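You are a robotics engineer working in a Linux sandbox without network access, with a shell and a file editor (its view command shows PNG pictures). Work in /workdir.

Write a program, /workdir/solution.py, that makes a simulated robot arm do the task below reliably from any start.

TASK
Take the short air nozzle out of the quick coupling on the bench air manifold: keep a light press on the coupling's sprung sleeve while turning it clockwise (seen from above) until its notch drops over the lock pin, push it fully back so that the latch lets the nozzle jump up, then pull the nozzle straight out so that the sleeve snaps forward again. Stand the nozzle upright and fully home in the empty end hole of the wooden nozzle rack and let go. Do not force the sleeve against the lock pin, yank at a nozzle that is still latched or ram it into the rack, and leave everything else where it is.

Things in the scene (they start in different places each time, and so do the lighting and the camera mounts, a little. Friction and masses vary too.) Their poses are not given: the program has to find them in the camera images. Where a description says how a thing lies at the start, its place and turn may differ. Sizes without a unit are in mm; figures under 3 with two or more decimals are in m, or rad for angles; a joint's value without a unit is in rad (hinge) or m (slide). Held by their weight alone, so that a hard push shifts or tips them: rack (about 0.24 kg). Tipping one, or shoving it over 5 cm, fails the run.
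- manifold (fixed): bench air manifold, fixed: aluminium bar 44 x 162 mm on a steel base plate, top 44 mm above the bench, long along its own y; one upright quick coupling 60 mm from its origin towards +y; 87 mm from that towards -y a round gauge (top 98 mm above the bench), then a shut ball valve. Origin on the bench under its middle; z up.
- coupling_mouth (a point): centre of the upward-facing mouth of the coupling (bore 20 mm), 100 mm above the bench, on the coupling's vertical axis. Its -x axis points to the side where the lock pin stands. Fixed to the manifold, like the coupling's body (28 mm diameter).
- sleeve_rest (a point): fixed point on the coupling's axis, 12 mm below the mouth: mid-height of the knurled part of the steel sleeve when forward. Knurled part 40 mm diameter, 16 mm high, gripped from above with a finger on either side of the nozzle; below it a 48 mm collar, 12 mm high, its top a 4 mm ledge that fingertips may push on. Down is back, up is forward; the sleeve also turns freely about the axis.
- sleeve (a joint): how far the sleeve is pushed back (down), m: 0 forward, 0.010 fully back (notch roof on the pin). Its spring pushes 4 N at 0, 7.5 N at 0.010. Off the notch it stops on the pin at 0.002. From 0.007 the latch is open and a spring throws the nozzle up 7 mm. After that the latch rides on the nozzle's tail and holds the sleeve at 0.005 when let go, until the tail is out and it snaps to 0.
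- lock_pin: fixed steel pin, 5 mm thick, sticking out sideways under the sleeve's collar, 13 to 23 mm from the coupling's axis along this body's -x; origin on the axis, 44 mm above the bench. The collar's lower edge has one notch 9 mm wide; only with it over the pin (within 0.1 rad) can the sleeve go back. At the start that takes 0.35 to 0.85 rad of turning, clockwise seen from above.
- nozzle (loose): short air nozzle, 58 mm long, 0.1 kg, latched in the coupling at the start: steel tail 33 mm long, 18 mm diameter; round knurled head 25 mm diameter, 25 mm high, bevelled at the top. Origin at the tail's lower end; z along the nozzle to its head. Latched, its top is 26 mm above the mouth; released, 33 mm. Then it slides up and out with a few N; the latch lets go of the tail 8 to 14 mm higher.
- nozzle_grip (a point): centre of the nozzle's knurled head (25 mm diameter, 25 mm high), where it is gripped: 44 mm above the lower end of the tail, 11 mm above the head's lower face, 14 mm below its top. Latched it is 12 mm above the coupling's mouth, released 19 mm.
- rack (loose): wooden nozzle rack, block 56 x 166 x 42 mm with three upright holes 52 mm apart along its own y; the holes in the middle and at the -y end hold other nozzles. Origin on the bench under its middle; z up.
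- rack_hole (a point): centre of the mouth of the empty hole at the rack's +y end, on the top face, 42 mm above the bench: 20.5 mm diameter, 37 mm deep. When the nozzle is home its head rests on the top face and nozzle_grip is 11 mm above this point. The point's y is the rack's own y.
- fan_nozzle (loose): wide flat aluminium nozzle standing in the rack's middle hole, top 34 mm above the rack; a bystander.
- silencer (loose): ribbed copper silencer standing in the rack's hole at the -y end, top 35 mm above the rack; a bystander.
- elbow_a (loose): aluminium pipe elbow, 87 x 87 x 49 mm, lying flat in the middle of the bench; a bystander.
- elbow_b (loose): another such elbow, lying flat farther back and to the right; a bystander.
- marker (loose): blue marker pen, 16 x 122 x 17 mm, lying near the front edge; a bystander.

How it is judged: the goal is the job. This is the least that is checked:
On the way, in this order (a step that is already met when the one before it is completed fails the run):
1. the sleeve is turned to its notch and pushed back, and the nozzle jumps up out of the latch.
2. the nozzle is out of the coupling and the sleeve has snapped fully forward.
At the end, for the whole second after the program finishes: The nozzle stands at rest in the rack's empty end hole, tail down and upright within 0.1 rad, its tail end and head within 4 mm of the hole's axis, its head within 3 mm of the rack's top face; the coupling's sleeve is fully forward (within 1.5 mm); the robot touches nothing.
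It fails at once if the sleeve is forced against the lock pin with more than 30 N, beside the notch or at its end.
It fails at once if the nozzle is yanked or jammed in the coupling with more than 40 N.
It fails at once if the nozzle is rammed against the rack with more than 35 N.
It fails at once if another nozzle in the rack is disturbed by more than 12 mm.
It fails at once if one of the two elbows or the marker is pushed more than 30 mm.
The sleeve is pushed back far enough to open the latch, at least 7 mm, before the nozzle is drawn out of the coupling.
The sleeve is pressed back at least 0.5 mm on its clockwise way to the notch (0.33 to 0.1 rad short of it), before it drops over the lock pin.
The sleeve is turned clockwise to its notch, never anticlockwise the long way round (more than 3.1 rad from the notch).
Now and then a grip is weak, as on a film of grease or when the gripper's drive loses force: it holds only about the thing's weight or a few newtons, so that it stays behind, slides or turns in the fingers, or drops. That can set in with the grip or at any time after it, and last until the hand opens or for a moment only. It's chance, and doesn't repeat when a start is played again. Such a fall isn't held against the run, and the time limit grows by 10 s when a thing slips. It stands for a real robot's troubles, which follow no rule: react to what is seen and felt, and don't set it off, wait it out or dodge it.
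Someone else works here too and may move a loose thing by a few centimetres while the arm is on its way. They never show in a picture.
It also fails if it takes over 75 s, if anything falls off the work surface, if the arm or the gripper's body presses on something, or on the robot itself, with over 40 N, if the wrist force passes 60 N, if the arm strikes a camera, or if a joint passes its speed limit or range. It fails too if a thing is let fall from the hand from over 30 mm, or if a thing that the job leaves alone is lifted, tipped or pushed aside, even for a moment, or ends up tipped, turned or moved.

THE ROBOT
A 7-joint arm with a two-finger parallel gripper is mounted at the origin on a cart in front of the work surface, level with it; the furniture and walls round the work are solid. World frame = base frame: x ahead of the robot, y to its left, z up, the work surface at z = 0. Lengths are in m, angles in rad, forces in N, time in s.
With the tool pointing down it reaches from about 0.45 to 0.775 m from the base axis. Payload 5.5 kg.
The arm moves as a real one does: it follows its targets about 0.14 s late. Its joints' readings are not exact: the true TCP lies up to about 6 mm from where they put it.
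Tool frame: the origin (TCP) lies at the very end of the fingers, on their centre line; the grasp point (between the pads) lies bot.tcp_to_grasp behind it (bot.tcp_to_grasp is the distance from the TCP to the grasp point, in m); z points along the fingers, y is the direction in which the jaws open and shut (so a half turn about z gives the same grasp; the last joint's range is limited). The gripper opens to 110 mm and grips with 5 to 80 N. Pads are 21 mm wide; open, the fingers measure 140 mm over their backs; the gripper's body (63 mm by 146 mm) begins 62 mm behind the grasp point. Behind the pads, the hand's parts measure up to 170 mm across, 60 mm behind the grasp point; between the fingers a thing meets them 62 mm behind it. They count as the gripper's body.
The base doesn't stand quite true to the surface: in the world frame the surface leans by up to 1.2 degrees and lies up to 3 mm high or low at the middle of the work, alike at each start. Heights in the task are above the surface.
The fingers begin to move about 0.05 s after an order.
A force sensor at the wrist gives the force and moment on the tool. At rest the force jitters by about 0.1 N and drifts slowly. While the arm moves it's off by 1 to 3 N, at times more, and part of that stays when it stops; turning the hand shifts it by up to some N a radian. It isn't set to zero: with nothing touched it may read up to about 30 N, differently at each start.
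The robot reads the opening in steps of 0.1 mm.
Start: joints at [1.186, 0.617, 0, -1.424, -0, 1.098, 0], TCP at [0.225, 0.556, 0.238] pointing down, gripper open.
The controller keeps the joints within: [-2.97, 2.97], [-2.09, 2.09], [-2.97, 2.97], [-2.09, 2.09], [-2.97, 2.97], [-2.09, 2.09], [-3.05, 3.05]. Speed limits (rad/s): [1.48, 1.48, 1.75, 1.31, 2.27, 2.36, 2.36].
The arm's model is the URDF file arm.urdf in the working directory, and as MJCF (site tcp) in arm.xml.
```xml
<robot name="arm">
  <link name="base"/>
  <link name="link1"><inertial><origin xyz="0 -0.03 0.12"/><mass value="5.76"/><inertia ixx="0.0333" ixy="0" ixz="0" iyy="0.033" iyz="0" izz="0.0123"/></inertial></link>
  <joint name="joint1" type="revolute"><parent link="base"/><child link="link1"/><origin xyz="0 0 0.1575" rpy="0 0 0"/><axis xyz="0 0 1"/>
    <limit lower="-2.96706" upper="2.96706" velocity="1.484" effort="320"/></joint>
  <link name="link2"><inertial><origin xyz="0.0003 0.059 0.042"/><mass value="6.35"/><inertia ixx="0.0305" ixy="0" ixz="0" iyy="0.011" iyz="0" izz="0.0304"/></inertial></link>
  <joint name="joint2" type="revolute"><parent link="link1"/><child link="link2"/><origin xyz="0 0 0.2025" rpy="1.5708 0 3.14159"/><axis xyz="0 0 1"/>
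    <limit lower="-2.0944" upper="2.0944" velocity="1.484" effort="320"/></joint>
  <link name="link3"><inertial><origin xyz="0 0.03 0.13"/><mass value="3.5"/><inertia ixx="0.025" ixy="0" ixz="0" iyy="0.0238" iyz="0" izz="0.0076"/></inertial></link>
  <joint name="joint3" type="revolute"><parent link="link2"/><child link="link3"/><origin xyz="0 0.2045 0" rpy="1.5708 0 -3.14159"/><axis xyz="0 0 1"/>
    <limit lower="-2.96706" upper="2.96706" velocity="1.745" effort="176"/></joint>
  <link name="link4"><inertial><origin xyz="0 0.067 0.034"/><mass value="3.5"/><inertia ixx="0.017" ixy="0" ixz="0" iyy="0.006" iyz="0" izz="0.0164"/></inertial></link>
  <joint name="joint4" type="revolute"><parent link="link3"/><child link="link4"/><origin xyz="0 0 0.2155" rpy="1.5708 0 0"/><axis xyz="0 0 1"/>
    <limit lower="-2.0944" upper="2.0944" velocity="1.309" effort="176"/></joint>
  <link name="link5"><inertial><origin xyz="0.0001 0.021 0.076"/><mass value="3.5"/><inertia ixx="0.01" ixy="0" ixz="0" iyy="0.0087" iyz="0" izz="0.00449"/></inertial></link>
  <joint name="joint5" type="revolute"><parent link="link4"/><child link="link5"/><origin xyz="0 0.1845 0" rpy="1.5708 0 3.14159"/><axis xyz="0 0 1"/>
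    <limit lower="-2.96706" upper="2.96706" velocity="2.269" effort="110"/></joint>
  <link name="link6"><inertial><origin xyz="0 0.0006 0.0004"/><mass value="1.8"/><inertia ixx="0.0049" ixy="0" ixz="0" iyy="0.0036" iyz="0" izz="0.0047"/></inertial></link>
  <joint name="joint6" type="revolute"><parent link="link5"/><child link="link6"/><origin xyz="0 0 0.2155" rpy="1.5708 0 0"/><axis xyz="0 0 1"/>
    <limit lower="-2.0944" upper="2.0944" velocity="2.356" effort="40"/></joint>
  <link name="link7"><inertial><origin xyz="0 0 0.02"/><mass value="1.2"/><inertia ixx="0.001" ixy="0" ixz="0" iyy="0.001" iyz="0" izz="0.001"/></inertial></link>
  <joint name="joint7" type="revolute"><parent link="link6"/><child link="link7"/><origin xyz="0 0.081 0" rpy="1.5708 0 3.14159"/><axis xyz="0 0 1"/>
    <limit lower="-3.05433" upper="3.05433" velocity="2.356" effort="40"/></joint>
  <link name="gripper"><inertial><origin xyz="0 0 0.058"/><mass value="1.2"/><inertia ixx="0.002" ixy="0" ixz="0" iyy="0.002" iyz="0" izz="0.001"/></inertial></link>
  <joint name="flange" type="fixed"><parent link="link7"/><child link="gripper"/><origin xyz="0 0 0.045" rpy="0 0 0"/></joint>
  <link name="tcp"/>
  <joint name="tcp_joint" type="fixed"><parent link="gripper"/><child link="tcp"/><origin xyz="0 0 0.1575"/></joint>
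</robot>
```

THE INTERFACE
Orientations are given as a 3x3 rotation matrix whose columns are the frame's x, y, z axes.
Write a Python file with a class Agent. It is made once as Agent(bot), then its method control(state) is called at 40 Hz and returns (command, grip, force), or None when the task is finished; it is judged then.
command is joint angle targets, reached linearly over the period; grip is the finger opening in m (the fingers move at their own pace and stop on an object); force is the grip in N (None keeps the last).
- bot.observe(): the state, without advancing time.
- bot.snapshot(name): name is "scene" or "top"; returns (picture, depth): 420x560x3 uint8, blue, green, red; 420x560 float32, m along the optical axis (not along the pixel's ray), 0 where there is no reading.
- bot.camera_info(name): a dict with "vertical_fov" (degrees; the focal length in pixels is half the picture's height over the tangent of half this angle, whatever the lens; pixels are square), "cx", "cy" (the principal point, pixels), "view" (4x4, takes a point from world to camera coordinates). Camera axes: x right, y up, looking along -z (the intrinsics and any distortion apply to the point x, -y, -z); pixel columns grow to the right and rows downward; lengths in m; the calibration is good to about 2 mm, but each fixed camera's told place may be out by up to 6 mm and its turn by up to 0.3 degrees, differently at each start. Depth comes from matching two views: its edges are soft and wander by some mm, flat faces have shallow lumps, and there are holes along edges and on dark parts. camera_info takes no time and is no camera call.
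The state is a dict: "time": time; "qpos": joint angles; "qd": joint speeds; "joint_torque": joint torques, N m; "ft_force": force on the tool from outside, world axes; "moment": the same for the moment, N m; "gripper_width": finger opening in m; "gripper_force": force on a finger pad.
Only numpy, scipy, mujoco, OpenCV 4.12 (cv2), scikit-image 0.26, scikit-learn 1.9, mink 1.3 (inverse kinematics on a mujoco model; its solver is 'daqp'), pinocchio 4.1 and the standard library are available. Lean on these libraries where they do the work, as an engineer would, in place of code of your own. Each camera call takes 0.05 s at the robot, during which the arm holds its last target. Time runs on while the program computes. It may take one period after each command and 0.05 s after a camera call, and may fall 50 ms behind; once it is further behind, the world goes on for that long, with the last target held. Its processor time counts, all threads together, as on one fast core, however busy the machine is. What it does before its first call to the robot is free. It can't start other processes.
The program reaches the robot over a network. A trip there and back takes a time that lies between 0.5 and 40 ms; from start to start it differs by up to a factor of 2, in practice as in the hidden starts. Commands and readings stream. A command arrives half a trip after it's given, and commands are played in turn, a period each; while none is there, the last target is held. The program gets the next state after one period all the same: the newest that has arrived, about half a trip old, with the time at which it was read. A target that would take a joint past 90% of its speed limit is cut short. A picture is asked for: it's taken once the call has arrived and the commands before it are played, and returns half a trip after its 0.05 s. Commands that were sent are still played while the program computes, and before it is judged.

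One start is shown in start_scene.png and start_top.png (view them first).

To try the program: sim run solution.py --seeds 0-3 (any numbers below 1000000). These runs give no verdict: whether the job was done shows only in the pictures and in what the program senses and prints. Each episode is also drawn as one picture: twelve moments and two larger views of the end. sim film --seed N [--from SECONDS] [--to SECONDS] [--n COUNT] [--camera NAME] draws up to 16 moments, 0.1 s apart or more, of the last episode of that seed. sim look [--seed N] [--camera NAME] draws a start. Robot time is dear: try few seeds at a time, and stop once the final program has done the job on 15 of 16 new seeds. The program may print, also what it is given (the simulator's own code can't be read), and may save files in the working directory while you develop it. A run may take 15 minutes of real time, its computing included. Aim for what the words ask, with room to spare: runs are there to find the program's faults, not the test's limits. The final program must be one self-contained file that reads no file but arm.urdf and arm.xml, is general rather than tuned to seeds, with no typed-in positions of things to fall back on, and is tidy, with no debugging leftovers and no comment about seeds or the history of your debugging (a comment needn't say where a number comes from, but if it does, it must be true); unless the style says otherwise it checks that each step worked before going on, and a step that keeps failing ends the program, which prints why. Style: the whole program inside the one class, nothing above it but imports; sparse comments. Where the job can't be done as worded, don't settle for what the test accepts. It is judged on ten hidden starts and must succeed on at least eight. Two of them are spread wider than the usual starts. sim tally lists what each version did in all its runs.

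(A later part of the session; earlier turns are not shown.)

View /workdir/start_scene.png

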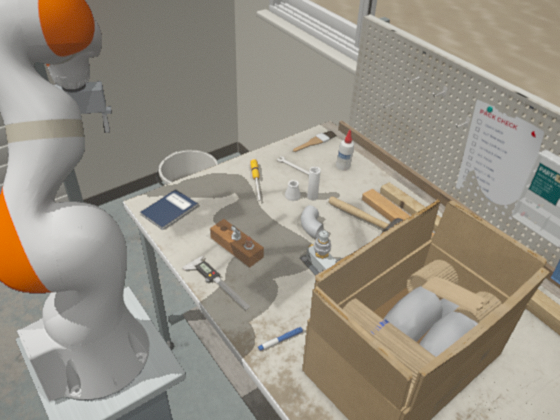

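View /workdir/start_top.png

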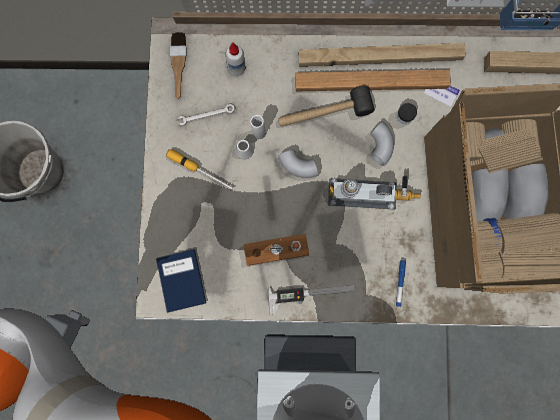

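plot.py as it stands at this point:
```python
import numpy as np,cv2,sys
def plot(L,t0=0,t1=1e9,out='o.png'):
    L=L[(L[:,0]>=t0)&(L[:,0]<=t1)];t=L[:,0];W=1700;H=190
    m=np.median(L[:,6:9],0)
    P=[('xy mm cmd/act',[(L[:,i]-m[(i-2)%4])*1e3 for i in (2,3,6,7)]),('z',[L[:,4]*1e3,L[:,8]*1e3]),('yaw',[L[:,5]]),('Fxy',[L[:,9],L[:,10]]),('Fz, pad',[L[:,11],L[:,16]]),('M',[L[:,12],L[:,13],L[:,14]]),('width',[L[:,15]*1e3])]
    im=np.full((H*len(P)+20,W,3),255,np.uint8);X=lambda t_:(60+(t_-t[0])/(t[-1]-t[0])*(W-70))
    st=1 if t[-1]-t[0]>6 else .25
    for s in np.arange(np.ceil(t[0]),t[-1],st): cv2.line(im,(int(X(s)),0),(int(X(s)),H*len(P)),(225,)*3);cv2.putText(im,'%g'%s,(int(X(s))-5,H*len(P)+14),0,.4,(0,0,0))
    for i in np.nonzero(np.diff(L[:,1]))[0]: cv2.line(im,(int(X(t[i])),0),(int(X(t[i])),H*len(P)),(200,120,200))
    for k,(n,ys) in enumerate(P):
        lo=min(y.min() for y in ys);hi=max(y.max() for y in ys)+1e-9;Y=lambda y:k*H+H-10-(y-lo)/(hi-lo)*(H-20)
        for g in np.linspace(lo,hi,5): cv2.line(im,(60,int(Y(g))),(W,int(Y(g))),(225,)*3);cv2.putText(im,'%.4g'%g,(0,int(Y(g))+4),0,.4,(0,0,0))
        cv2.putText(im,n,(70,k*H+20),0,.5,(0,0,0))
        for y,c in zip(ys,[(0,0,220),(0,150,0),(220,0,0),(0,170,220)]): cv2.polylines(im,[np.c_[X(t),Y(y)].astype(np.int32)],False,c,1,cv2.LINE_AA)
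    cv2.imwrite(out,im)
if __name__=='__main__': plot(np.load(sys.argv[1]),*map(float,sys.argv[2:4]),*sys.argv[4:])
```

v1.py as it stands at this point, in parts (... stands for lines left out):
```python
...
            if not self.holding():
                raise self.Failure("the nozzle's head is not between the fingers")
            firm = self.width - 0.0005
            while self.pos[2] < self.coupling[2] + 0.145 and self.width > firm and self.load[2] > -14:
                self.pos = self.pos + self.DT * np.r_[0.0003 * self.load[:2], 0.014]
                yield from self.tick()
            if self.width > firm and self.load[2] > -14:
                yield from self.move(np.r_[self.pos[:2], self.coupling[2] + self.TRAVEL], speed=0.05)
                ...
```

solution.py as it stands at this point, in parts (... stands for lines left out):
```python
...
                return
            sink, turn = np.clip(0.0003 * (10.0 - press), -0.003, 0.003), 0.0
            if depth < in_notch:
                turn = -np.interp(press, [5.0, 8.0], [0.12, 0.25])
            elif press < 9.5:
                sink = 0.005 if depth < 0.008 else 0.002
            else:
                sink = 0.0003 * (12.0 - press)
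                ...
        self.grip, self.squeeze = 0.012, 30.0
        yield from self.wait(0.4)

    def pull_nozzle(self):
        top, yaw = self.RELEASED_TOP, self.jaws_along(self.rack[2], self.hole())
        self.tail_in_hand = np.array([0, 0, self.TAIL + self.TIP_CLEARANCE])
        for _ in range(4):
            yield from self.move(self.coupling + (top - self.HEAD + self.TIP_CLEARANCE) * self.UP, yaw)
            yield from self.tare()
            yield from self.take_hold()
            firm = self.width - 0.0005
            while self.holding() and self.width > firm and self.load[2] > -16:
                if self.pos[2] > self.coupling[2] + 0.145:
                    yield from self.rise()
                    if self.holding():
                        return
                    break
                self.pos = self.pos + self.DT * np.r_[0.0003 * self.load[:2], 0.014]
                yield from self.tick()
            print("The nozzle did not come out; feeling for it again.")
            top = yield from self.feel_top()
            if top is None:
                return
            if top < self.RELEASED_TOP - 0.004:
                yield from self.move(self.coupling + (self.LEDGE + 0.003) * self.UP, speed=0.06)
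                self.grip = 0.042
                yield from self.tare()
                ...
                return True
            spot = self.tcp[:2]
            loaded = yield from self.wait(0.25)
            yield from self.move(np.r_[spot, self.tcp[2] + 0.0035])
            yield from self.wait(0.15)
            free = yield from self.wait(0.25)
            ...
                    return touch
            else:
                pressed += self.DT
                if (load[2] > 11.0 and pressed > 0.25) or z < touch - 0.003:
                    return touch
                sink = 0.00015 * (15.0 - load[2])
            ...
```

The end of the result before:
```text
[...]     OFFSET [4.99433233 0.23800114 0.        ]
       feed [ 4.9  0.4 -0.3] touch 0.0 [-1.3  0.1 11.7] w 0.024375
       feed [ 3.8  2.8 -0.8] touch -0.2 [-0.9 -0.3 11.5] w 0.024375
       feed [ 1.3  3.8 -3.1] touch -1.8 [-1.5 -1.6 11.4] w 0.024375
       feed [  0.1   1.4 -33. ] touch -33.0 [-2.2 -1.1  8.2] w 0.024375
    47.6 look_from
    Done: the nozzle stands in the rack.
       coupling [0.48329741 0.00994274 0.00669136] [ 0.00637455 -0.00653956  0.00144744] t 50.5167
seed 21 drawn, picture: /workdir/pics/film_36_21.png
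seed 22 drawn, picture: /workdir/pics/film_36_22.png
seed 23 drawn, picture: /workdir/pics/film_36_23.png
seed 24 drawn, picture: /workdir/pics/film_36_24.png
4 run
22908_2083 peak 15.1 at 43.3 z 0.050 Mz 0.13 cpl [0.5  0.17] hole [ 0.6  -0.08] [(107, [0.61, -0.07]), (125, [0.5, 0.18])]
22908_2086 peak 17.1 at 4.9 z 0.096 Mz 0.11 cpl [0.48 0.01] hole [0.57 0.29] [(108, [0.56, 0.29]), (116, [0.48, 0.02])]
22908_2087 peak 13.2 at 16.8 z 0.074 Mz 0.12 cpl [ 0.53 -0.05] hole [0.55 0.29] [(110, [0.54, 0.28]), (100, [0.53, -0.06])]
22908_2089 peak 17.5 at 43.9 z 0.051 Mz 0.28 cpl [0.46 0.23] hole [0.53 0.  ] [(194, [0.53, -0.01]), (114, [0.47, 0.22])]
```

```bash
cd /workdir; python plot.py logs/22908_2089.npy 10.5 23 o.png; python plot.py logs/22908_2087.npy 18 33 o2.png
```

View /workdir/o.png

View /workdir/o2.png

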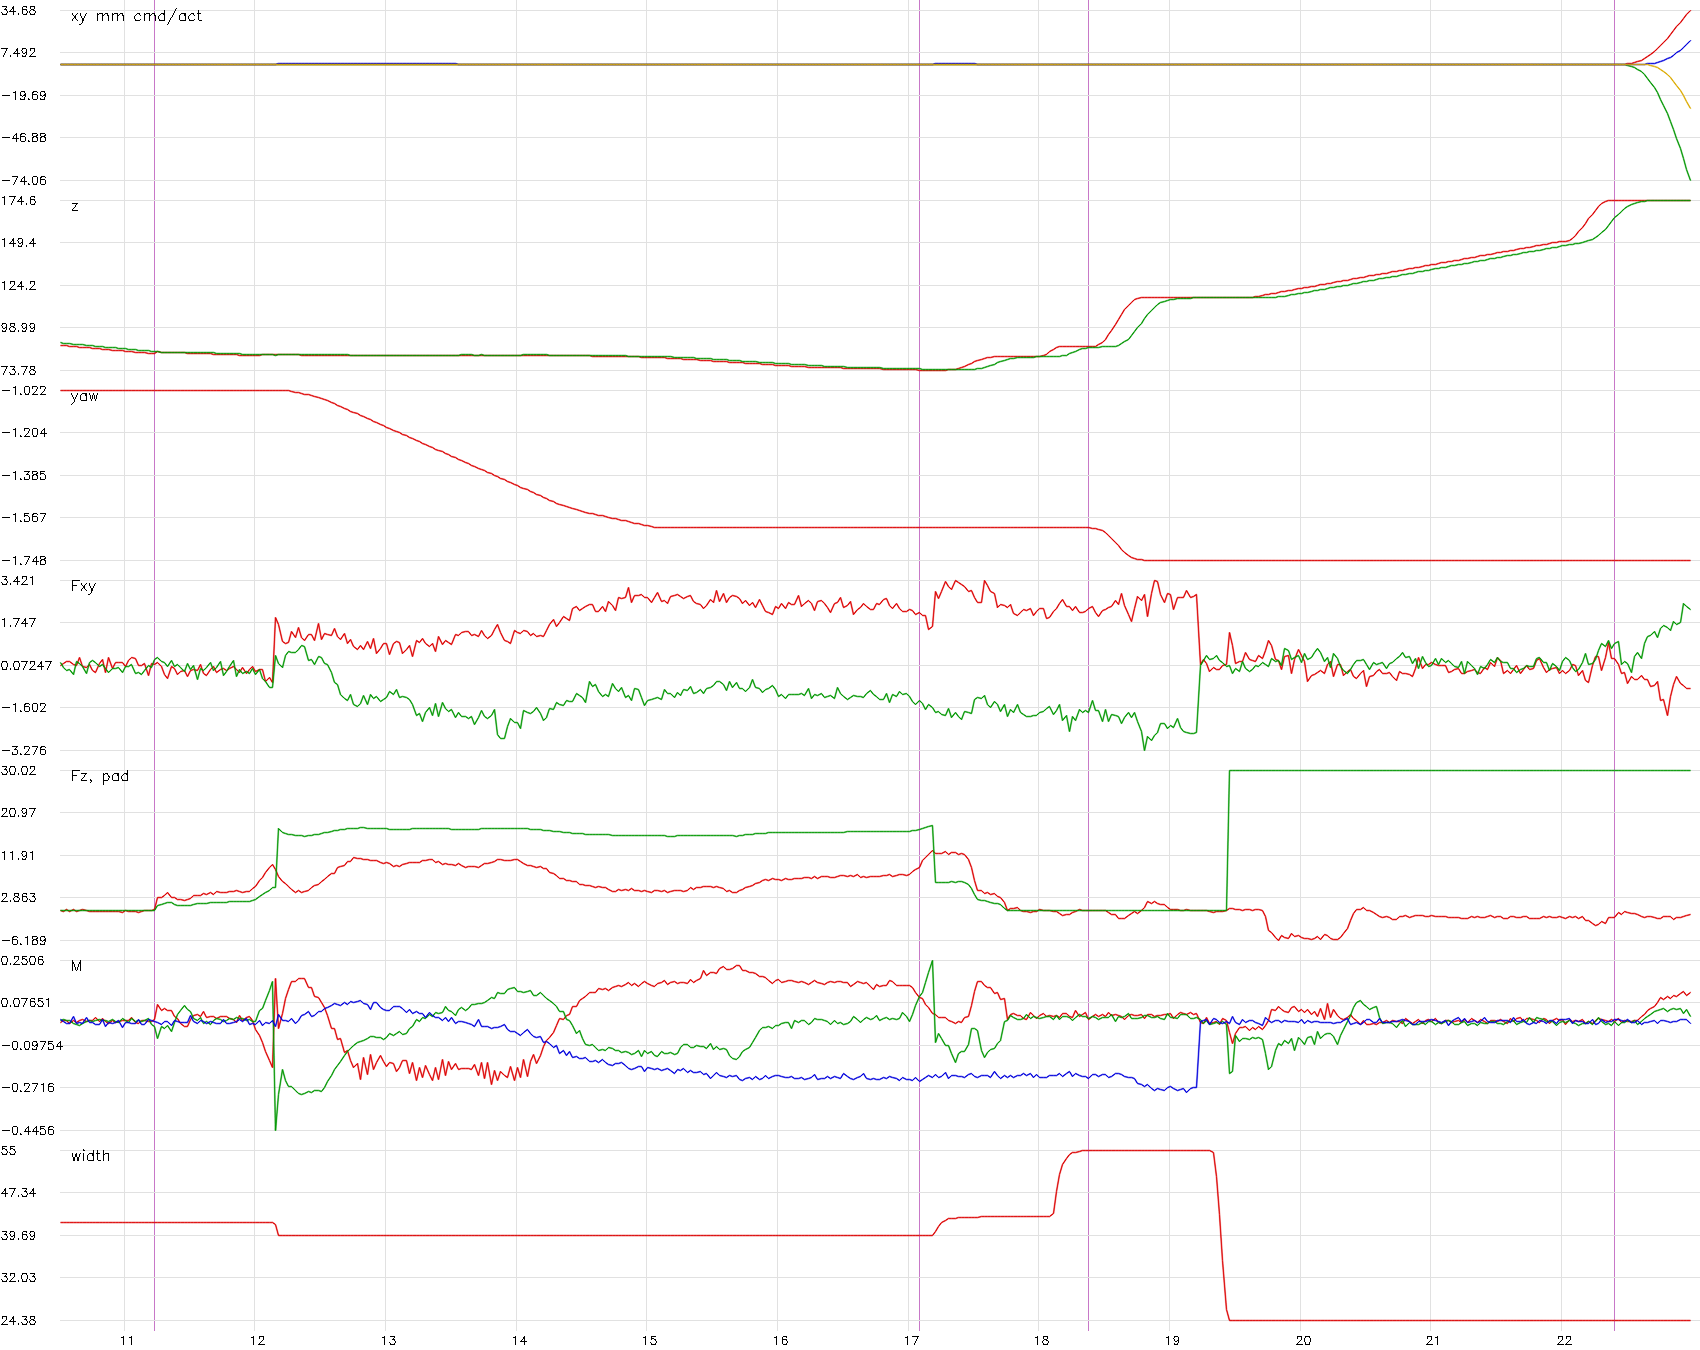

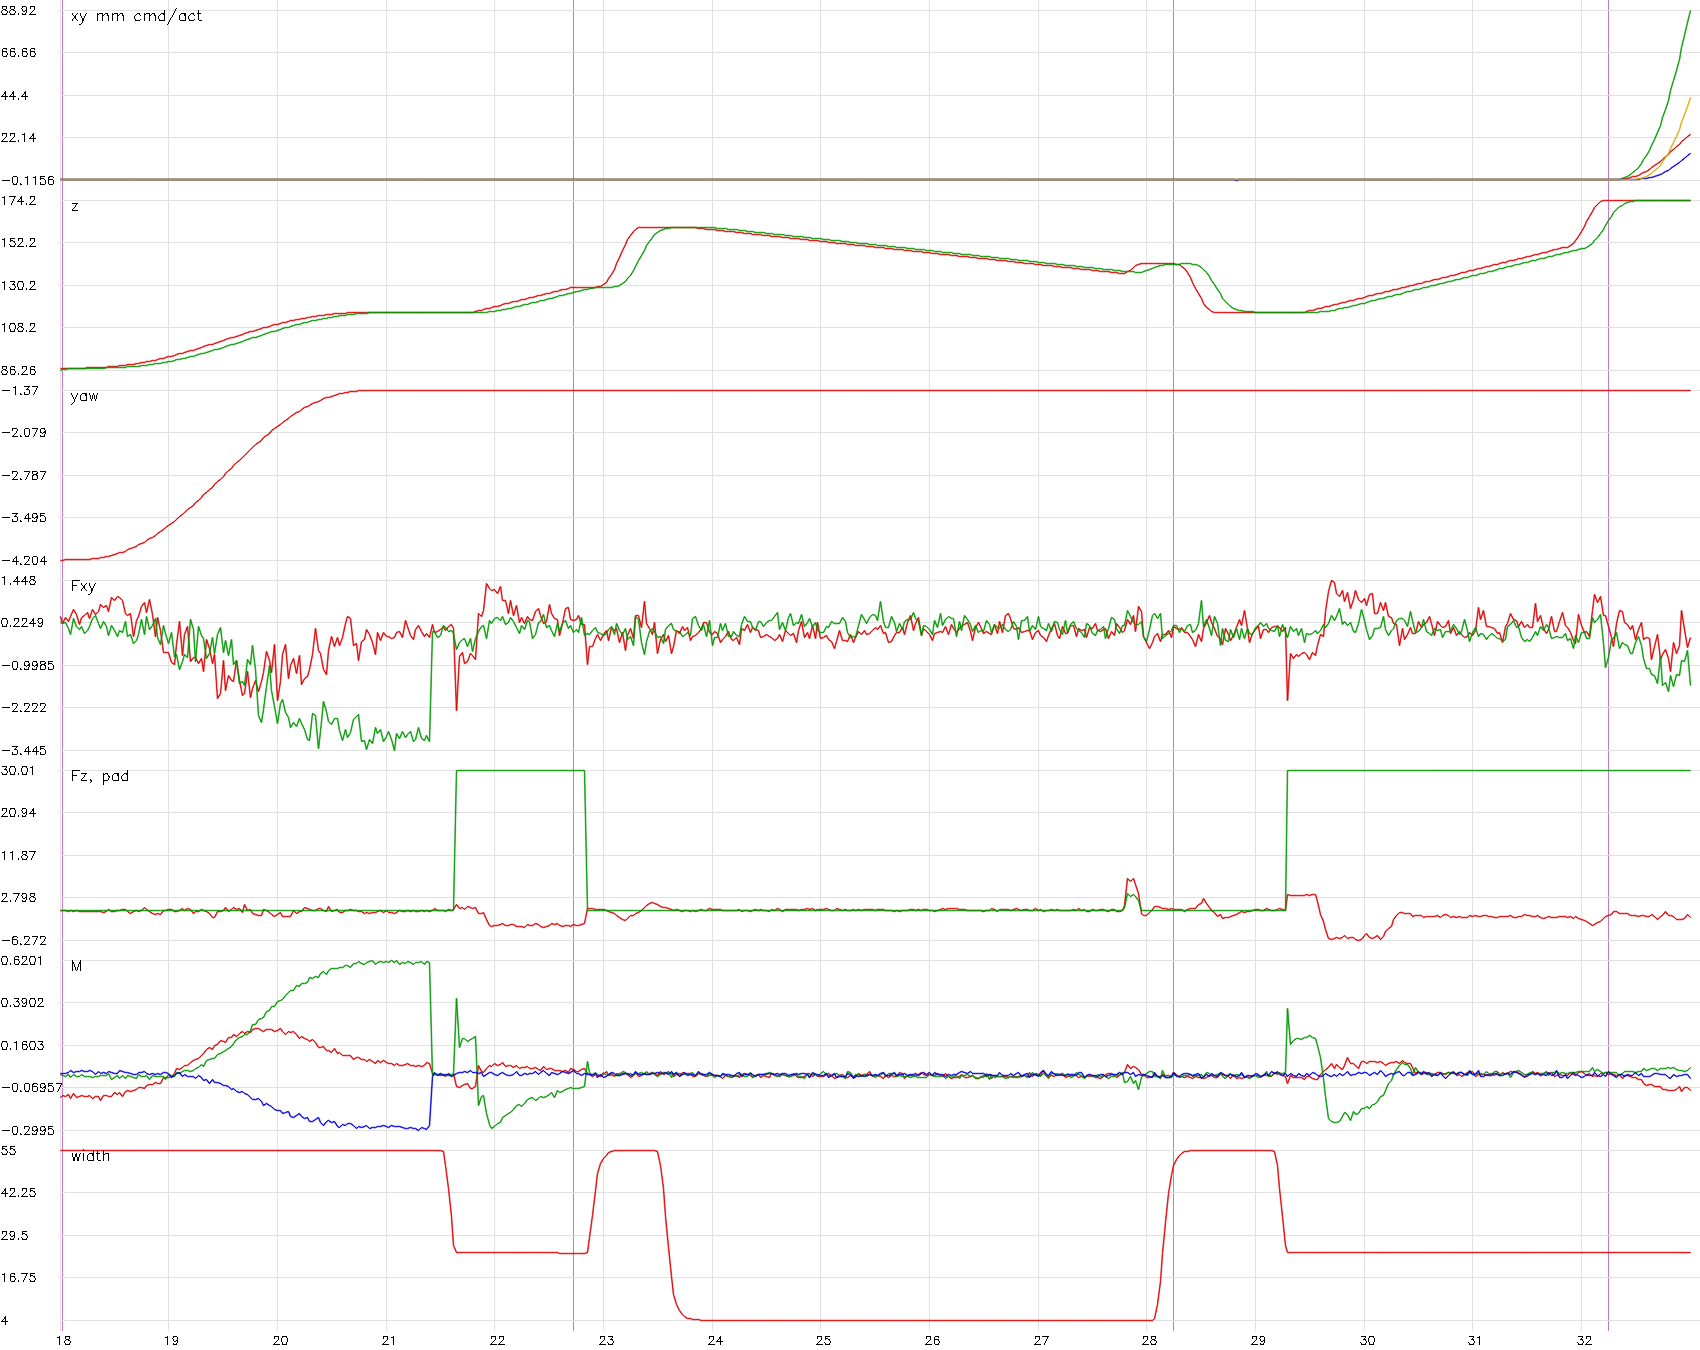

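```bash
cd /workdir; python - <<'E'
s=open('solution.py').read()
def rep(a,b):
    global s
    assert a in s,a
    s=s.replace(a,b)
rep('''                turn = -np.interp(press, [5.0, 8.0], [0.12, 0.25])
''','''                turn = -np.interp(press, [5.0, 8.0], [0.12, 0.25])
                self.zero[5] += 0.05 * twist  # the sensor's zero shifts as the hand turns
''')
rep("z < touch - 0.003:","z < touch - 0.0045:")
rep("self.move(np.r_[spot, self.tcp[2] + 0.0035])","self.move(np.r_[spot, touch + 0.003])")
rep('''            firm = self.width - 0.0005
''','''            firm, start = self.width - 0.0005, self.pos[2]
''')
rep('''                self.pos = self.pos + self.DT * np.r_[0.0003 * self.load[:2], 0.014]
''','''                speed = 0.004 if self.pos[2] < start + 0.002 else 0.014
                self.pos = self.pos + self.DT * np.r_[0.0003 * self.load[:2], speed]
''')
rep("self.load[2] > -16","self.load[2] > -14")
rep('''    def pull_nozzle(self):
''','''    def pull_nozzle(self):
        """Draws the nozzle straight up. The fingers closing further means that it slips."""
''')
rep('''            if top < self.RELEASED_TOP - 0.004:
''','''            if top < self.RELEASED_TOP - 0.004:  # latched again
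''')
open('solution.py','w').write(s)
E
cat solution.py; awk 'length>120' solution.py | wc -l
```

```text
import itertools

import cv2
import mink
import mujoco
import numpy as np
from scipy import ndimage
from scipy.spatial.transform import Rotation


class Agent:
    """Unlatches the nozzle from the quick coupling and stands it in the rack.

    The steps are generators that yield one command a period. The arm works in
    the base frame turned so that z is normal to the bench; the hand has a yaw
    and a lean about its jaw axis. A thing's pose is (x, y, yaw) on the bench.
    """

    class Failure(Exception):
        pass

    DT = 0.025
    UP = np.array([0.0, 0.0, 1.0])
    JOINT_SPEEDS = np.array([1.48, 1.48, 1.75, 1.31, 2.27, 2.36, 2.36])
    SENSOR_TO_TCP = 0.2025
    HALF_PAD = 0.0105
    AREA = (0.30, 0.86, -0.36, 0.50)  # searched part of the bench: x, x, y, y
    CELL = 0.004

    # Heights above the bench.
    LEDGE = 0.080
    RELEASED_TOP = 0.133
    RACK_TOP = 0.042
    TRAVEL = 0.170

    BAR_TO_COUPLING = 0.041
    HOLE = (0.0, 0.052, RACK_TOP)
    TAIL = 0.033
    HEAD = 0.025
    TIP_CLEARANCE = 0.004  # fingertips short of the head's lower face

    def __init__(self, bot):
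        self.bot = bot
        self.model = mujoco.MjModel.from_xml_path("arm.xml")
        self.goal = mink.Configuration(self.model)
        self.actual = mink.Configuration(self.model)
        self.tool_task = mink.FrameTask("tcp", "site", 1.0, 0.3)
        self.elbow_task = mink.PostureTask(self.model, [0, 0, 0.05, 0, 0, 0, 0])
        self.elbow_task.set_target(np.zeros(7))
        self.limits = [mink.ConfigurationLimit(self.model, min_distance_from_limits=0.02)]
        self.grip, self.squeeze = 0.075, 10.0
        self.zero = np.zeros(6)
        self.program = self.run()

    def control(self, state):
        self.state = state
        return next(self.program, None)

    def run(self):
        try:
            self.survey()
            yield from self.find_sleeve()
            yield from self.release_latch()
            yield from self.pull_nozzle()
            yaw, lean = self.yaw, 0.0
            for tries_left in (2, 1, 0):
                if self.holding():
                    yield from self.stand_in_rack(yaw, lean)
                view = yield from self.look_from(*self.parked)
                if self.is_home(view):
                    print("Done: the nozzle stands in the rack.")
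                    return
                if tries_left:
                    print("The nozzle is not in the rack; looking for it on the bench.")
                    self.find_rack(view)
                    yaw, lean = yield from self.pick_up(view)
            raise self.Failure("the nozzle keeps falling")
        except self.Failure as reason:
            print(f"Stopped: {reason}.")

    def survey(self):
        view = self.first_view = self.picture("top", 3)
        a, b, _ = self.plane = self.fit_bench(view)
        self.bench = Rotation.from_rotvec([b, -a, 0]).as_matrix()
        misfit, pose = self.match(self.plan_view(view), self.manifold_shape)
        if misfit > 0.3:
            raise self.Failure("the manifold is not in the picture")
        pose = self.fit_edges(view, pose, self.rectangle(0.022, 0.081, 0.044))
        self.seen_coupling = self.place(pose, [0, self.BAR_TO_COUPLING, 0]) @ self.bench
        self.manifold_yaw = pose[2]
        self.find_rack(view)
        self.goal.update(self.state["qpos"])
        tool = self.sense()
        self.pos, self.yaw, self.lean = self.tcp, np.arctan2(tool[1, 0], tool[0, 0]), 0.0
        self.parked = self.pos.copy(), self.yaw

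    # The sleeve

    def find_sleeve(self):
        """Feels for the coupling's axis and the collar's ledge, which also ties the camera to the arm."""
        base = self.seen_coupling.copy()
        base[2] = self.bench[:, 2] @ [np.mean(self.AREA[:2]), np.mean(self.AREA[2:]), 0]
        yaw = self.jaws_along(self.manifold_yaw, base)
        yield from self.move(base + self.TRAVEL * self.UP, yaw - np.pi / 4, speed=0.3)
        yield from self.tare()
        knurl = base + (self.LEDGE + 0.009) * self.UP
        if (yield from self.move(knurl, speed=0.07, until=lambda: self.load[2] > 8)):
            raise self.Failure("the fingers met something above the sleeve")
        yield from self.centre_jaws()
        yield from self.move(self.pos, yaw + np.pi / 4)
        yield from self.centre_jaws()
        self.grip = 0.042
        yield from self.tare()
        if not (yield from self.lower(self.pos[2] - 0.02, 0.007, 2.0)):
            raise self.Failure("the collar's ledge was not felt")
        self.coupling = np.r_[self.pos[:2], self.tcp[2] - self.LEDGE]
        self.camera_to_arm = self.coupling - self.seen_coupling

    def centre_jaws(self):
        jaws = self.attitude(self.yaw, 0.0)[:, 1]
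        for _ in range(3):
            yield from self.tare()
            self.grip, self.squeeze = 0.03, 6.0
            yield from self.wait(0.35)
            calm = 0
            for _ in range(160):
                push = self.load[:3] @ jaws
                self.pos = self.pos + 0.0006 * push * self.DT * jaws
                calm = calm + 1 if abs(push) < 0.8 else 0
                if calm > 8:
                    break
                yield from self.tick()
            width, self.grip = self.width, 0.075
            yield from self.wait(0.15)
            if calm > 8 and 0.037 < width < 0.0405:
                return
            if 0.046 < width < 0.0485:  # on the collar
                yield from self.move(self.pos + 0.007 * self.UP)
            elif width < 0.031:  # above the sleeve
                yield from self.move(self.pos - 0.007 * self.UP)
        raise self.Failure("the fingers did not centre on the sleeve")

    def sleeve_depth(self):
        return self.coupling[2] + self.LEDGE - self.tcp[2]

    def release_latch(self):
        first_yaw = self.yaw
        for _ in range(4):
            yield from self.turn_and_push()
            pushed = self.sleeve_depth() > 0.0085
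            self.grip = 0.043
            yield from self.wait(0.2)
            # An opened latch holds the sleeve 5 mm back, so its spring is not felt at 3 mm.
            yield from self.move(self.coupling + (self.LEDGE - 0.003) * self.UP, speed=0.02)
            yield from self.wait(0.2)
            spring = (yield from self.wait(0.1))[2]
            self.grip = 0.055
            yield from self.move(self.coupling + (self.LEDGE + 0.003) * self.UP)
            yield from self.wait(0.1)
            spring -= (yield from self.wait(0.1))[2]
            if pushed and spring < 2.0:
                return
            print("The latch is still shut; gripping the sleeve anew.")
            yield from self.move(self.pos, first_yaw)
            self.grip = 0.042
            yield from self.tare()
        raise self.Failure("the sleeve did not go back and open the latch")

    def turn_and_push(self):
        """Turns the sleeve clockwise under a light press and follows it down its notch to the stop."""
        yield from self.lower(self.coupling[2] + self.LEDGE - 0.0105, 0.003, 7.0)
        self.grip, self.squeeze = 0.03, 10.0
        yield from self.wait(0.2)
        in_notch, last_yaw = min(self.sleeve_depth(), 0.0025) + 0.0012, self.yaw - 1.15
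        for _ in range(480):
            depth, press, twist = self.sleeve_depth(), self.load[2], self.load[5]
            if (depth > 0.0085 and press > 10.5) or self.yaw < last_yaw or abs(twist) > 0.35:
                return
            sink, turn = np.clip(0.0003 * (10.0 - press), -0.003, 0.003), 0.0
            if depth < in_notch:
                turn = -np.interp(press, [5.0, 8.0], [0.12, 0.25])
                self.zero[5] += 0.05 * twist  # the sensor's zero shifts as the hand turns
            elif press < 9.5:
                sink = 0.005 if depth < 0.008 else 0.002
            else:
                sink = 0.0003 * (12.0 - press)
                if depth < 0.007:
                    turn = 0.06 if twist > 0.12 else -0.06
            self.pos = self.pos - sink * self.DT * self.UP
            self.yaw += turn * self.DT
            yield from self.tick()

    # The nozzle

    def holding(self):
        return 0.0215 < self.width < 0.028

    def take_hold(self):
        self.grip, self.squeeze = 0.012, 30.0
        yield from self.wait(0.4)

    def pull_nozzle(self):
        """Draws the nozzle straight up. The fingers closing further means that it slips."""
        top, yaw = self.RELEASED_TOP, self.jaws_along(self.rack[2], self.hole())
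        self.tail_in_hand = np.array([0, 0, self.TAIL + self.TIP_CLEARANCE])
        for _ in range(4):
            yield from self.move(self.coupling + (top - self.HEAD + self.TIP_CLEARANCE) * self.UP, yaw)
            yield from self.tare()
            yield from self.take_hold()
            firm, start = self.width - 0.0005, self.pos[2]
            while self.holding() and self.width > firm and self.load[2] > -14:
                if self.pos[2] > self.coupling[2] + 0.145:
                    yield from self.rise()
                    if self.holding():
                        return
                    break
                speed = 0.004 if self.pos[2] < start + 0.002 else 0.014
                self.pos = self.pos + self.DT * np.r_[0.0003 * self.load[:2], speed]
                yield from self.tick()
            print("The nozzle did not come out; feeling for it again.")
            top = yield from self.feel_top()
            if top is None:
                return
            if top < self.RELEASED_TOP - 0.004:  # latched again
                yield from self.move(self.coupling + (self.LEDGE + 0.003) * self.UP, speed=0.06)
                self.grip = 0.042
                yield from self.tare()
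                yield from self.release_latch()
                top = self.RELEASED_TOP
        raise self.Failure("the nozzle does not come out of the coupling")

    def feel_top(self):
        """Height at which the shut fingers meet the nozzle in the coupling, or None if it is gone."""
        self.grip = 0.055
        yield from self.wait(0.2)
        yield from self.move(self.coupling + 0.156 * self.UP)
        self.grip = 0.004
        yield from self.tare()
        touched = yield from self.lower(self.coupling[2] + 0.122, 0.006, 1.2)
        top = self.tcp[2] - self.coupling[2]
        yield from self.move(self.pos + 0.004 * self.UP)
        self.grip = 0.055
        yield from self.wait(0.3)
        return top if touched else None

    # The rack

    def hole(self):
        return self.place(self.rack, self.HOLE) @ self.bench + self.camera_to_arm

    def entry(self, yaw, lean):
        """Where the TCP is when the tail's end is in the hole's mouth."""
        return self.hole() - self.attitude(yaw, lean) @ self.tail_in_hand

    def stand_in_rack(self, yaw, lean):
        for _ in range(3):
            entry = self.entry(yaw, lean)
            yield from self.fly_to(entry, yaw, lean)
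            if self.holding() and not self.rack_moved():
                yield from self.move(entry + 0.022 * self.UP, speed=0.1)
                if (yield from self.insert(entry)) or not self.holding():
                    self.grip = 0.05
                    yield from self.wait(0.4)
                    return
            if not self.holding():
                return
            print("The hole is not where it was seen; looking again.")
            self.find_rack((yield from self.look_from(self.beside_rack(), yaw)))
        raise self.Failure("the tail does not find the hole")

    def insert(self, entry):
        """Lowers the tail into the hole; each touch on the rim narrows down where the hole is.

        Returns False if the nozzle is lost, the rack has been moved or the hole is not found.
        """
        spots = entry[:2] + np.moveaxis(np.indices((61, 61)) - 30, 0, -1) * 0.0004
        belief = (1 + ((spots - entry[:2]) ** 2).sum(2) / 0.004 ** 2) ** -2.0
        lever = self.attitude(self.yaw, self.lean) @ (self.tail_in_hand + [0, 0, self.SENSOR_TO_TCP])
        inside = entry[2] - 0.011
        for attempt in range(6):
            if self.rack_moved():
                return False
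            if attempt == 0:
                yield from self.tare()
            touch = yield from self.feed(entry[2] - self.TAIL - 0.014, inside)
            if not self.holding():
                return False
            if touch < inside:
                return True
            spot = self.tcp[:2]
            loaded = yield from self.wait(0.25)
            yield from self.move(np.r_[spot, touch + 0.003])
            yield from self.wait(0.15)
            free = yield from self.wait(0.25)
            self.zero = self.zero + free
            force, moment = np.split(loaded - free, 2)
            press = max(force[2], 0.5)
            contact = np.cross(self.UP, moment - np.cross(lever, force))[:2] / press
            offsets = spot - spots
            distance = np.linalg.norm(offsets, axis=2) + 1e-6
            misfit = np.linalg.norm(contact - 0.008 * offsets / distance[..., None], axis=2) / (0.002 + 0.03 / press)
            belief *= (np.exp(-misfit ** 2 / 2) + 0.02) * np.interp(distance, [0.0012, 0.0025], [0.02, 1.0])
            best = spots.reshape(-1, 2)[ndimage.gaussian_filter(belief, 2.5).argmax()]
            yield from self.move(np.r_[best, self.pos[2]], speed=0.02)
            inside = max(min(inside, touch - 0.015), entry[2] - 0.028)
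        return False

    def feed(self, floor, inside):
        """Goes down, yielding sideways, until something resists; returns the height where that began.

        It is slow all the way, as the nozzle may have slid in the fingers. Above `inside` a touch
        is on the rim, and is pressed until its place can be read from the wrist's load.
        """
        load, touch, pressed = np.zeros(3), None, 0.0
        for _ in range(800):
            load += 0.4 * (self.load[:3] - load)
            z, sink = self.tcp[2], 0.0045
            if not self.holding():
                return z
            if z < floor:
                raise self.Failure("the rack was not felt under the nozzle")
            if load[2] < 1.2:
                touch, pressed = None, 0.0
            elif touch is None:
                touch, self.pos = z, np.r_[self.pos[:2], z - 0.0001]
            elif touch < inside:
                if load[2] > 4.0:
                    return touch
            else:
                pressed += self.DT
                if (load[2] > 11.0 and pressed > 0.25) or z < touch - 0.0045:
                    return touch
                sink = 0.00015 * (15.0 - load[2])
            aside = load[:2] - np.clip(load[:2], -0.3, 0.3)
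            self.pos = self.pos + self.DT * np.r_[0.0006 * aside, -sink]
            yield from self.tick()
        raise self.Failure("the nozzle sticks on its way into the hole")

    def beside_rack(self):
        """A place for the hand from which the wrist does not hide the rack from the top camera."""
        eye = self.first_view["eye"]
        hidden = self.rack[1] + 0.34 * np.sign(eye[1] - self.rack[1])
< truncated lines 343-387 >
...ove) = np.r_[tip, yaw, lean], self.flight(tip, yaw, lean)
            q = self.rehearse(self.goal.q, [np.r_[self.pos, self.yaw, self.lean], over, above, grasp, above], obstacles)
            if q is None:
                continue
            for turn in np.radians([0, 45, -45, 90, -90]):
                direction = self.rack[2] - side * np.pi / 2 + turn
                upright = self.nearest_yaw(direction, self.hole(), 2 * np.pi), lean - side * np.pi / 2
                entry = self.entry(*upright)
                stops = [above, *self.flight(entry, *upright), np.r_[entry - 0.025 * self.UP, upright]]
                if self.rehearse(q, stops, obstacles) is not None:
                    return grasp, upright
        raise self.Failure("the fallen nozzle cannot be reached safely")

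    def rehearse(self, q, stops, obstacles):
        """Joint angles after passing the stops, or None if the way is blocked or beyond the joints."""
        # Fingers, gripper body and wrist as boxes in the tool frame: centre along z, half sizes.
        boxes = (-0.037, [0.012, 0.036, 0.037]), (-0.115, [0.037, 0.090, 0.047]), (-0.26, [0.07, 0.07, 0.10])
        arm, stride = mink.Configuration(self.model, q), 5
        for pose in np.vstack([self.path(a, b, 0.17)[::stride] for a, b in zip(stops, stops[1:])] + stops[-1:]):
            local = (obstacles - pose[:3]) @ self.attitude(*pose[3:])
            if any((abs(local - z * self.UP) < half).all(1).sum() > 3 for z, half in boxes):
                return None
            before = arm.q
            self.solve(arm, pose, 3)
            too_fast = (abs(arm.q - before) > 0.8 * self.JOINT_SPEEDS * stride * self.DT).any()
            if too_fast or np.linalg.norm(self.tool_task.compute_error(arm)) > 0.001:
                return None
        return arm.q

    # Motion and touch

    def attitude(self, yaw, lean):
        return Rotation.from_euler("xyz", [np.pi, lean, yaw]).as_matrix()

    def nearest_yaw(self, yaw, point, period):
        """The equivalent yaw that keeps the last joint nearest to its middle at `point`."""
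        middle = np.arctan2(point[1], point[0]) - np.pi
        return middle + (yaw - middle + period / 2) % period - period / 2

    def jaws_along(self, direction, point):
        return self.nearest_yaw(direction + np.pi / 2, point, np.pi)

    def sense(self):
        self.actual.update(self.state["qpos"])
        tool = self.actual.get_transform_frame_to_world("tcp", "site")
        self.tcp = tool.translation() @ self.bench
        self.load = np.r_[self.state["ft_force"] @ self.bench, self.state["moment"] @ self.bench] - self.zero
        self.width = self.state["gripper_width"]
        return self.bench.T @ tool.rotation().as_matrix()

    def solve(self, arm, pose, iterations):
        turn = mink.SO3.from_matrix(self.bench @ self.attitude(*pose[3:]))
        self.tool_task.set_target(mink.SE3.from_rotation_and_translation(turn, self.bench @ pose[:3]))
        for _ in range(iterations):
            step = mink.solve_ik(arm, [self.tool_task, self.elbow_task], 1.0, "daqp", 1e-6, limits=self.limits)
            arm.integrate_inplace(step, 1.0)

    def tick(self):
        self.solve(self.goal, np.r_[self.pos, self.yaw, self.lean], 2)
        yield self.goal.q, self.grip, self.squeeze
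        self.sense()

    def wait(self, seconds):
        """Holds still and returns the mean load."""
        loads = []
        for _ in range(round(seconds / self.DT)):
            yield from self.tick()
            loads.append(self.load)
        return np.mean(loads, axis=0)

    def tare(self):
        yield from self.wait(0.25)
        self.zero = self.zero + (yield from self.wait(0.15))
        self.sense()

    def path(self, start, end, speed):
        """Poses (x, y, z, yaw, lean), one a period, of a smooth move curved about the base."""
        a, b = (np.r_[np.hypot(p[0], p[1]), np.arctan2(p[1], p[0]), p[2:]] for p in (start, end))
        length, change = np.linalg.norm(end[:3] - start[:3]), b - a
        turning = abs(change[3] - change[1]) / 0.95
        leaning = abs(change[4]) / 0.4
        seconds = max(length / speed, 2.5 * length ** 0.5, np.hypot(turning, leaning), 0.1)
        s = np.linspace(0, 1, round(seconds / self.DT) + 1)[1:, None]
        radius, bearing, *rest = (a + change * s ** 3 * (10 - 15 * s + 6 * s * s)).T
        return np.column_stack([radius * np.cos(bearing), radius * np.sin(bearing), *rest])

    def move(self, pos, yaw=None, lean=None, speed=0.15, until=None):
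        """Returns True if `until` cut the move short."""
        end = np.r_[pos, self.yaw if yaw is None else yaw, self.lean if lean is None else lean]
        for pose in self.path(np.r_[self.pos, self.yaw, self.lean], end, speed):
            self.pos, self.yaw, self.lean = pose[:3], pose[3], pose[4]
            yield from self.tick()
            if until and until():
                return True
        return False

    def flight(self, pos, yaw, lean):
        """Stops on the way to above `pos`: the hand turns while upright and leans afterwards."""
        return [np.r_[pos[:2], self.coupling[2] + self.TRAVEL, yaw, angle] for angle in (0.0, lean)]

    def fly_to(self, pos, yaw, lean):
        for stop in self.flight(pos, yaw, lean):
            yield from self.move(stop[:3], *stop[3:], speed=0.17)

    def rise(self):
        yield from self.move(np.r_[self.pos[:2], self.coupling[2] + self.TRAVEL], speed=0.06 if self.holding() else 0.15)

    def lower(self, floor, speed, force):
        """Goes down until `force` is felt (True) or the height `floor` is reached (False)."""
        while self.load[2] < force:
            if self.pos[2] <= floor:
                return False
            self.pos = self.pos - speed * self.DT * self.UP
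            yield from self.tick()
        self.pos = np.r_[self.pos[:2], self.tcp[2]]
        return True

    # Vision

    def picture(self, name, count):
        shots = [self.bot.snapshot(name) for _ in range(count)]
        info = self.bot.camera_info(name)
        image = np.mean([s[0] for s in shots], axis=0, dtype=np.float32)
        depths = np.array([s[1] for s in shots])
        depth = depths.sum(0) / np.maximum((depths > 0).sum(0), 1)
        rows, cols = np.indices(depth.shape)
        focal = depth.shape[0] / 2 / np.tan(np.radians(info["vertical_fov"]) / 2)
        rays = np.dstack([(cols - info["cx"]) / focal, (info["cy"] - rows) / focal, -np.ones(depth.shape)])
        pose = np.linalg.inv(info["view"])
        points = (rays * depth[..., None]) @ pose[:3, :3].T + pose[:3, 3]
        x0, x1, y0, y1 = self.AREA
        x, y = points[..., 0], points[..., 1]
        valid = (depth > 0) & (x > x0) & (x < x1) & (y > y0) & (y < y1)
        green, red = image[..., 1], image[..., 2]
        wood = np.clip(((red - green) / (red + green + 10) - 0.07) / 0.06, 0, 1)
        return dict(info, image=image, wood=wood, points=points, valid=valid, focal=focal, eye=pose[:3, 3])

    def fit_bench(self, view):
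        points = view["points"][view["valid"]][::3]
        design = np.c_[points[:, :2], np.ones(len(points))]
        plane = np.zeros(3)
        for band in (0.025, 0.012, 0.008, 0.006, 0.005, 0.005):
            near = abs(points[:, 2] - design @ plane) < band
            plane = np.linalg.lstsq(design[near], points[near, 2], rcond=None)[0]
        return plane

    def height(self, points):
        return points[..., 2] - points[..., :2] @ self.plane[:2] - self.plane[2]

    def place(self, pose, local):
        """World position of a thing's points."""
        origin = np.r_[pose[:2], self.plane @ [pose[0], pose[1], 1]]
        return origin + Rotation.from_euler("z", pose[2]).apply(local) @ self.bench.T

    def project(self, view, points):
        x, y, z = (points @ view["view"][:3, :3].T + view["view"][:3, 3]).T
        return np.c_[view["cx"] - view["focal"] * x / z, view["cy"] + view["focal"] * y / z]

    def plan_view(self, view):
        """Map of the bench with two layers: height and the colour of wood."""
        x0, x1, y0, y1 = self.AREA
        points = view["points"][view["valid"]]
        bins = np.arange(x0, x1, self.CELL), np.arange(y0, y1, self.CELL)
        layers = None, np.clip(self.height(points), 0, 0.2), 0.04 * view["wood"][view["valid"]]
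        count, *sums = (np.histogram2d(points[:, 0], points[:, 1], bins, weights=w)[0] for w in layers)
        nearest = tuple(ndimage.distance_transform_edt(count == 0, return_distances=False, return_indices=True))
        return np.dstack([(s / np.maximum(count, 1))[nearest] for s in sums]).astype(np.float32)

    def manifold_shape(self, x, y):
        y_axis = y - self.BAR_TO_COUPLING
        r = np.hypot(x, y_axis)
        gauge = (abs(x) < 0.012) & (abs(y_axis + 0.087) < 0.020)
        bar = (abs(x) < 0.022) & (abs(y) < 0.081)
        height = np.select([r < 0.0125, r < 0.020, r < 0.024, gauge, bar], [0.126, 0.096, 0.080, 0.090, 0.044])
        return height, 0 * height, (abs(x) < 0.040) & (abs(y) < 0.083)

    def rack_shape(self, x, y):
        block = (abs(x) < 0.028) & (abs(y) < 0.083)
        taken = np.minimum(np.hypot(x, y), np.hypot(x, y + self.HOLE[1])) < 0.012
        empty = np.hypot(x, y - self.HOLE[1]) < 0.010
        height = np.select([taken, empty, block], [0.068, 0.010, self.RACK_TOP])
        return height, 0.04 * (block & ~taken), (abs(x) < 0.040) & (abs(y) < 0.095)

    def lying_shape(self, x, y):
        head = (abs(y) < 0.0125) & (x > 0) & (x < self.HEAD)
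        tail = (abs(y) < 0.009) & (x <= 0) & (x > -self.TAIL)
        height = np.select([head, tail], [0.020, 0.015])
        return height, 0 * height, (abs(y) < 0.03) & (abs(x + 0.004) < 0.05)

    def match(self, plan, shape):
        """Relative misfit and pose of the best match of a shape in the plan view."""
        half = 27
        u, v = (np.indices((2 * half + 1,) * 2) - half) * self.CELL
        padded = cv2.copyMakeBorder(plan, half, half, half, half, cv2.BORDER_CONSTANT)
        squares = (padded ** 2).sum(2)
        found = []
        for yaw in np.arange(-np.pi, np.pi, np.pi / 24):
            c, s = np.cos(yaw), np.sin(yaw)
            height, wood, mask = (a.astype(np.float32) for a in shape(c * u + s * v, c * v - s * u))
            model = np.dstack([cv2.GaussianBlur(height, (0, 0), 1.0), wood]) * mask[..., None]
            cost = cv2.matchTemplate(squares, mask, cv2.TM_CCORR) - 2 * cv2.matchTemplate(padded, model, cv2.TM_CCORR)
            cell = np.array(np.unravel_index(cost.argmin(), cost.shape))
            found.append((1 + cost.min() / (model ** 2).sum(), np.r_[self.AREA[::2] + (cell + 0.5) * self.CELL, yaw]))
        return min(found, key=lambda f: f[0])

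    def rectangle(self, half_x, half_y, z):
        """Outline as rows of point and outward normal."""
        sides = [[s * half_x, t, z, s, 0, 0] for s in (-1, 1) for t in np.linspace(-1, 1, 56) * (half_y - 0.003)]
        ends = [[t, s * half_y, z, 0, s, 0] for s in (-1, 1) for t in np.linspace(-1, 1, 24) * (half_x - 0.003)]
        return np.array(sides + ends)

    def fit_edges(self, view, pose, outline):
        """Refines a pose to where the colour changes most across its outline."""
        image = cv2.GaussianBlur(view["image"], (0, 0), 0.6)
        local = np.vstack([outline[:, :3] + side * outline[:, 3:] for side in (0.0014, -0.0014)])
        for step, reach in ((0.0015, 5), (0.0007, 3), (0.0005, 2), (0.0002, 2)):
            steps = np.diag([step, step, 12 * step])
            base = self.project(view, self.place(pose, local))
            slopes = np.array([self.project(view, self.place(pose + d, local)) - base for d in steps])
            grid = np.indices((2 * reach + 1,) * 3).reshape(3, -1).T - reach
            pixels = (base + np.tensordot(grid, slopes, 1)).astype(np.float32)
            outer, inner = np.split(cv2.remap(image, pixels, None, cv2.INTER_CUBIC), 2, axis=1)
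            contrast = np.sqrt(np.linalg.norm(outer - inner, axis=2) + 4).mean(1)
            pose = pose + grid[contrast.argmax()] @ steps
        return pose

    def find_rack(self, view):
        misfit, pose = self.match(self.plan_view(view), self.rack_shape)
        if misfit > 0.4:
            raise self.Failure("the rack is not in the picture")
        angles = np.linspace(0, 2 * np.pi, 30, endpoint=False)
        normals = np.c_[np.cos(angles), np.sin(angles), 0 * angles]
        rim = np.hstack([0.01025 * normals + self.HOLE, normals])
        self.rack = self.fit_edges(view, pose, np.vstack([self.rectangle(0.028, 0.083, self.RACK_TOP), rim]))
        self.views = {"top": view, "scene": self.picture("scene", 1)}

    def find_fallen(self, view):
        """Centre of the head's lower face and the heading from tail to head, for a nozzle that lies flat."""
        before = self.plan_view(self.first_view)
        new = np.maximum(self.plan_view(view) - before, 0)
        misfit, pose = self.match(new, self.lying_shape)
        if misfit > 0.5:
            raise self.Failure("the nozzle is lost: it does not lie in sight on the bench")
        head = self.rectangle(self.HEAD / 2, 0.0125, 0.0125) + [self.HEAD / 2, 0, 0, 0, 0, 0]
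        tail = self.rectangle(self.TAIL / 2, 0.009, 0.011) - [self.TAIL / 2, 0, 0, 0, 0, 0]
        outline = np.vstack([head[head[:, 3] >= 0], tail[tail[:, 3] <= 0]])
        changed = np.minimum(abs(view["image"] - self.first_view["image"]), 20)
        pose = self.fit_edges(dict(view, image=changed), pose, outline)
        return self.place(pose, [0, 0, self.HEAD / 2]) @ self.bench + self.camera_to_arm, pose[2]

    def rack_moved(self):
        """Whether wood has come or gone round the rack, where neither arm nor nozzle hides it."""
        hole, changed = self.place(self.rack, self.HOLE), 0
        for name, before in self.views.items():
            now = self.picture(name, 1)
            mask = abs(now["wood"] - before["wood"]) > 0.6
            for view in (before, now):
                xy = view["points"][..., :2]
                mask &= view["valid"] & (self.height(view["points"]) < 0.06)
                mask &= (np.linalg.norm(xy - self.rack[:2], axis=2) < 0.14) & (np.linalg.norm(xy - hole[:2], axis=2) > 0.02)
            changed += ndimage.binary_opening(mask, np.ones((3, 3))).sum()
        return changed > 30

    def is_home(self, view):
        """Whether bare metal stands about a head's height above the rack's end hole."""
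        hole = self.place(self.rack, self.HOLE)
        distance = np.linalg.norm(view["points"][..., :2] - hole[:2], axis=2)
        head = view["valid"] & (distance < 0.007)
        face = view["valid"] & (distance > 0.018) & (distance < 0.024)
        if not head.any() or not face.any():
            return False
        rise = np.median(self.height(view["points"][head])) - np.median(self.height(view["points"][face]))
        return 0.010 < rise < 0.030 and view["wood"][head].mean() < 0.3 and view["wood"][face].mean() > 0.7
3
```

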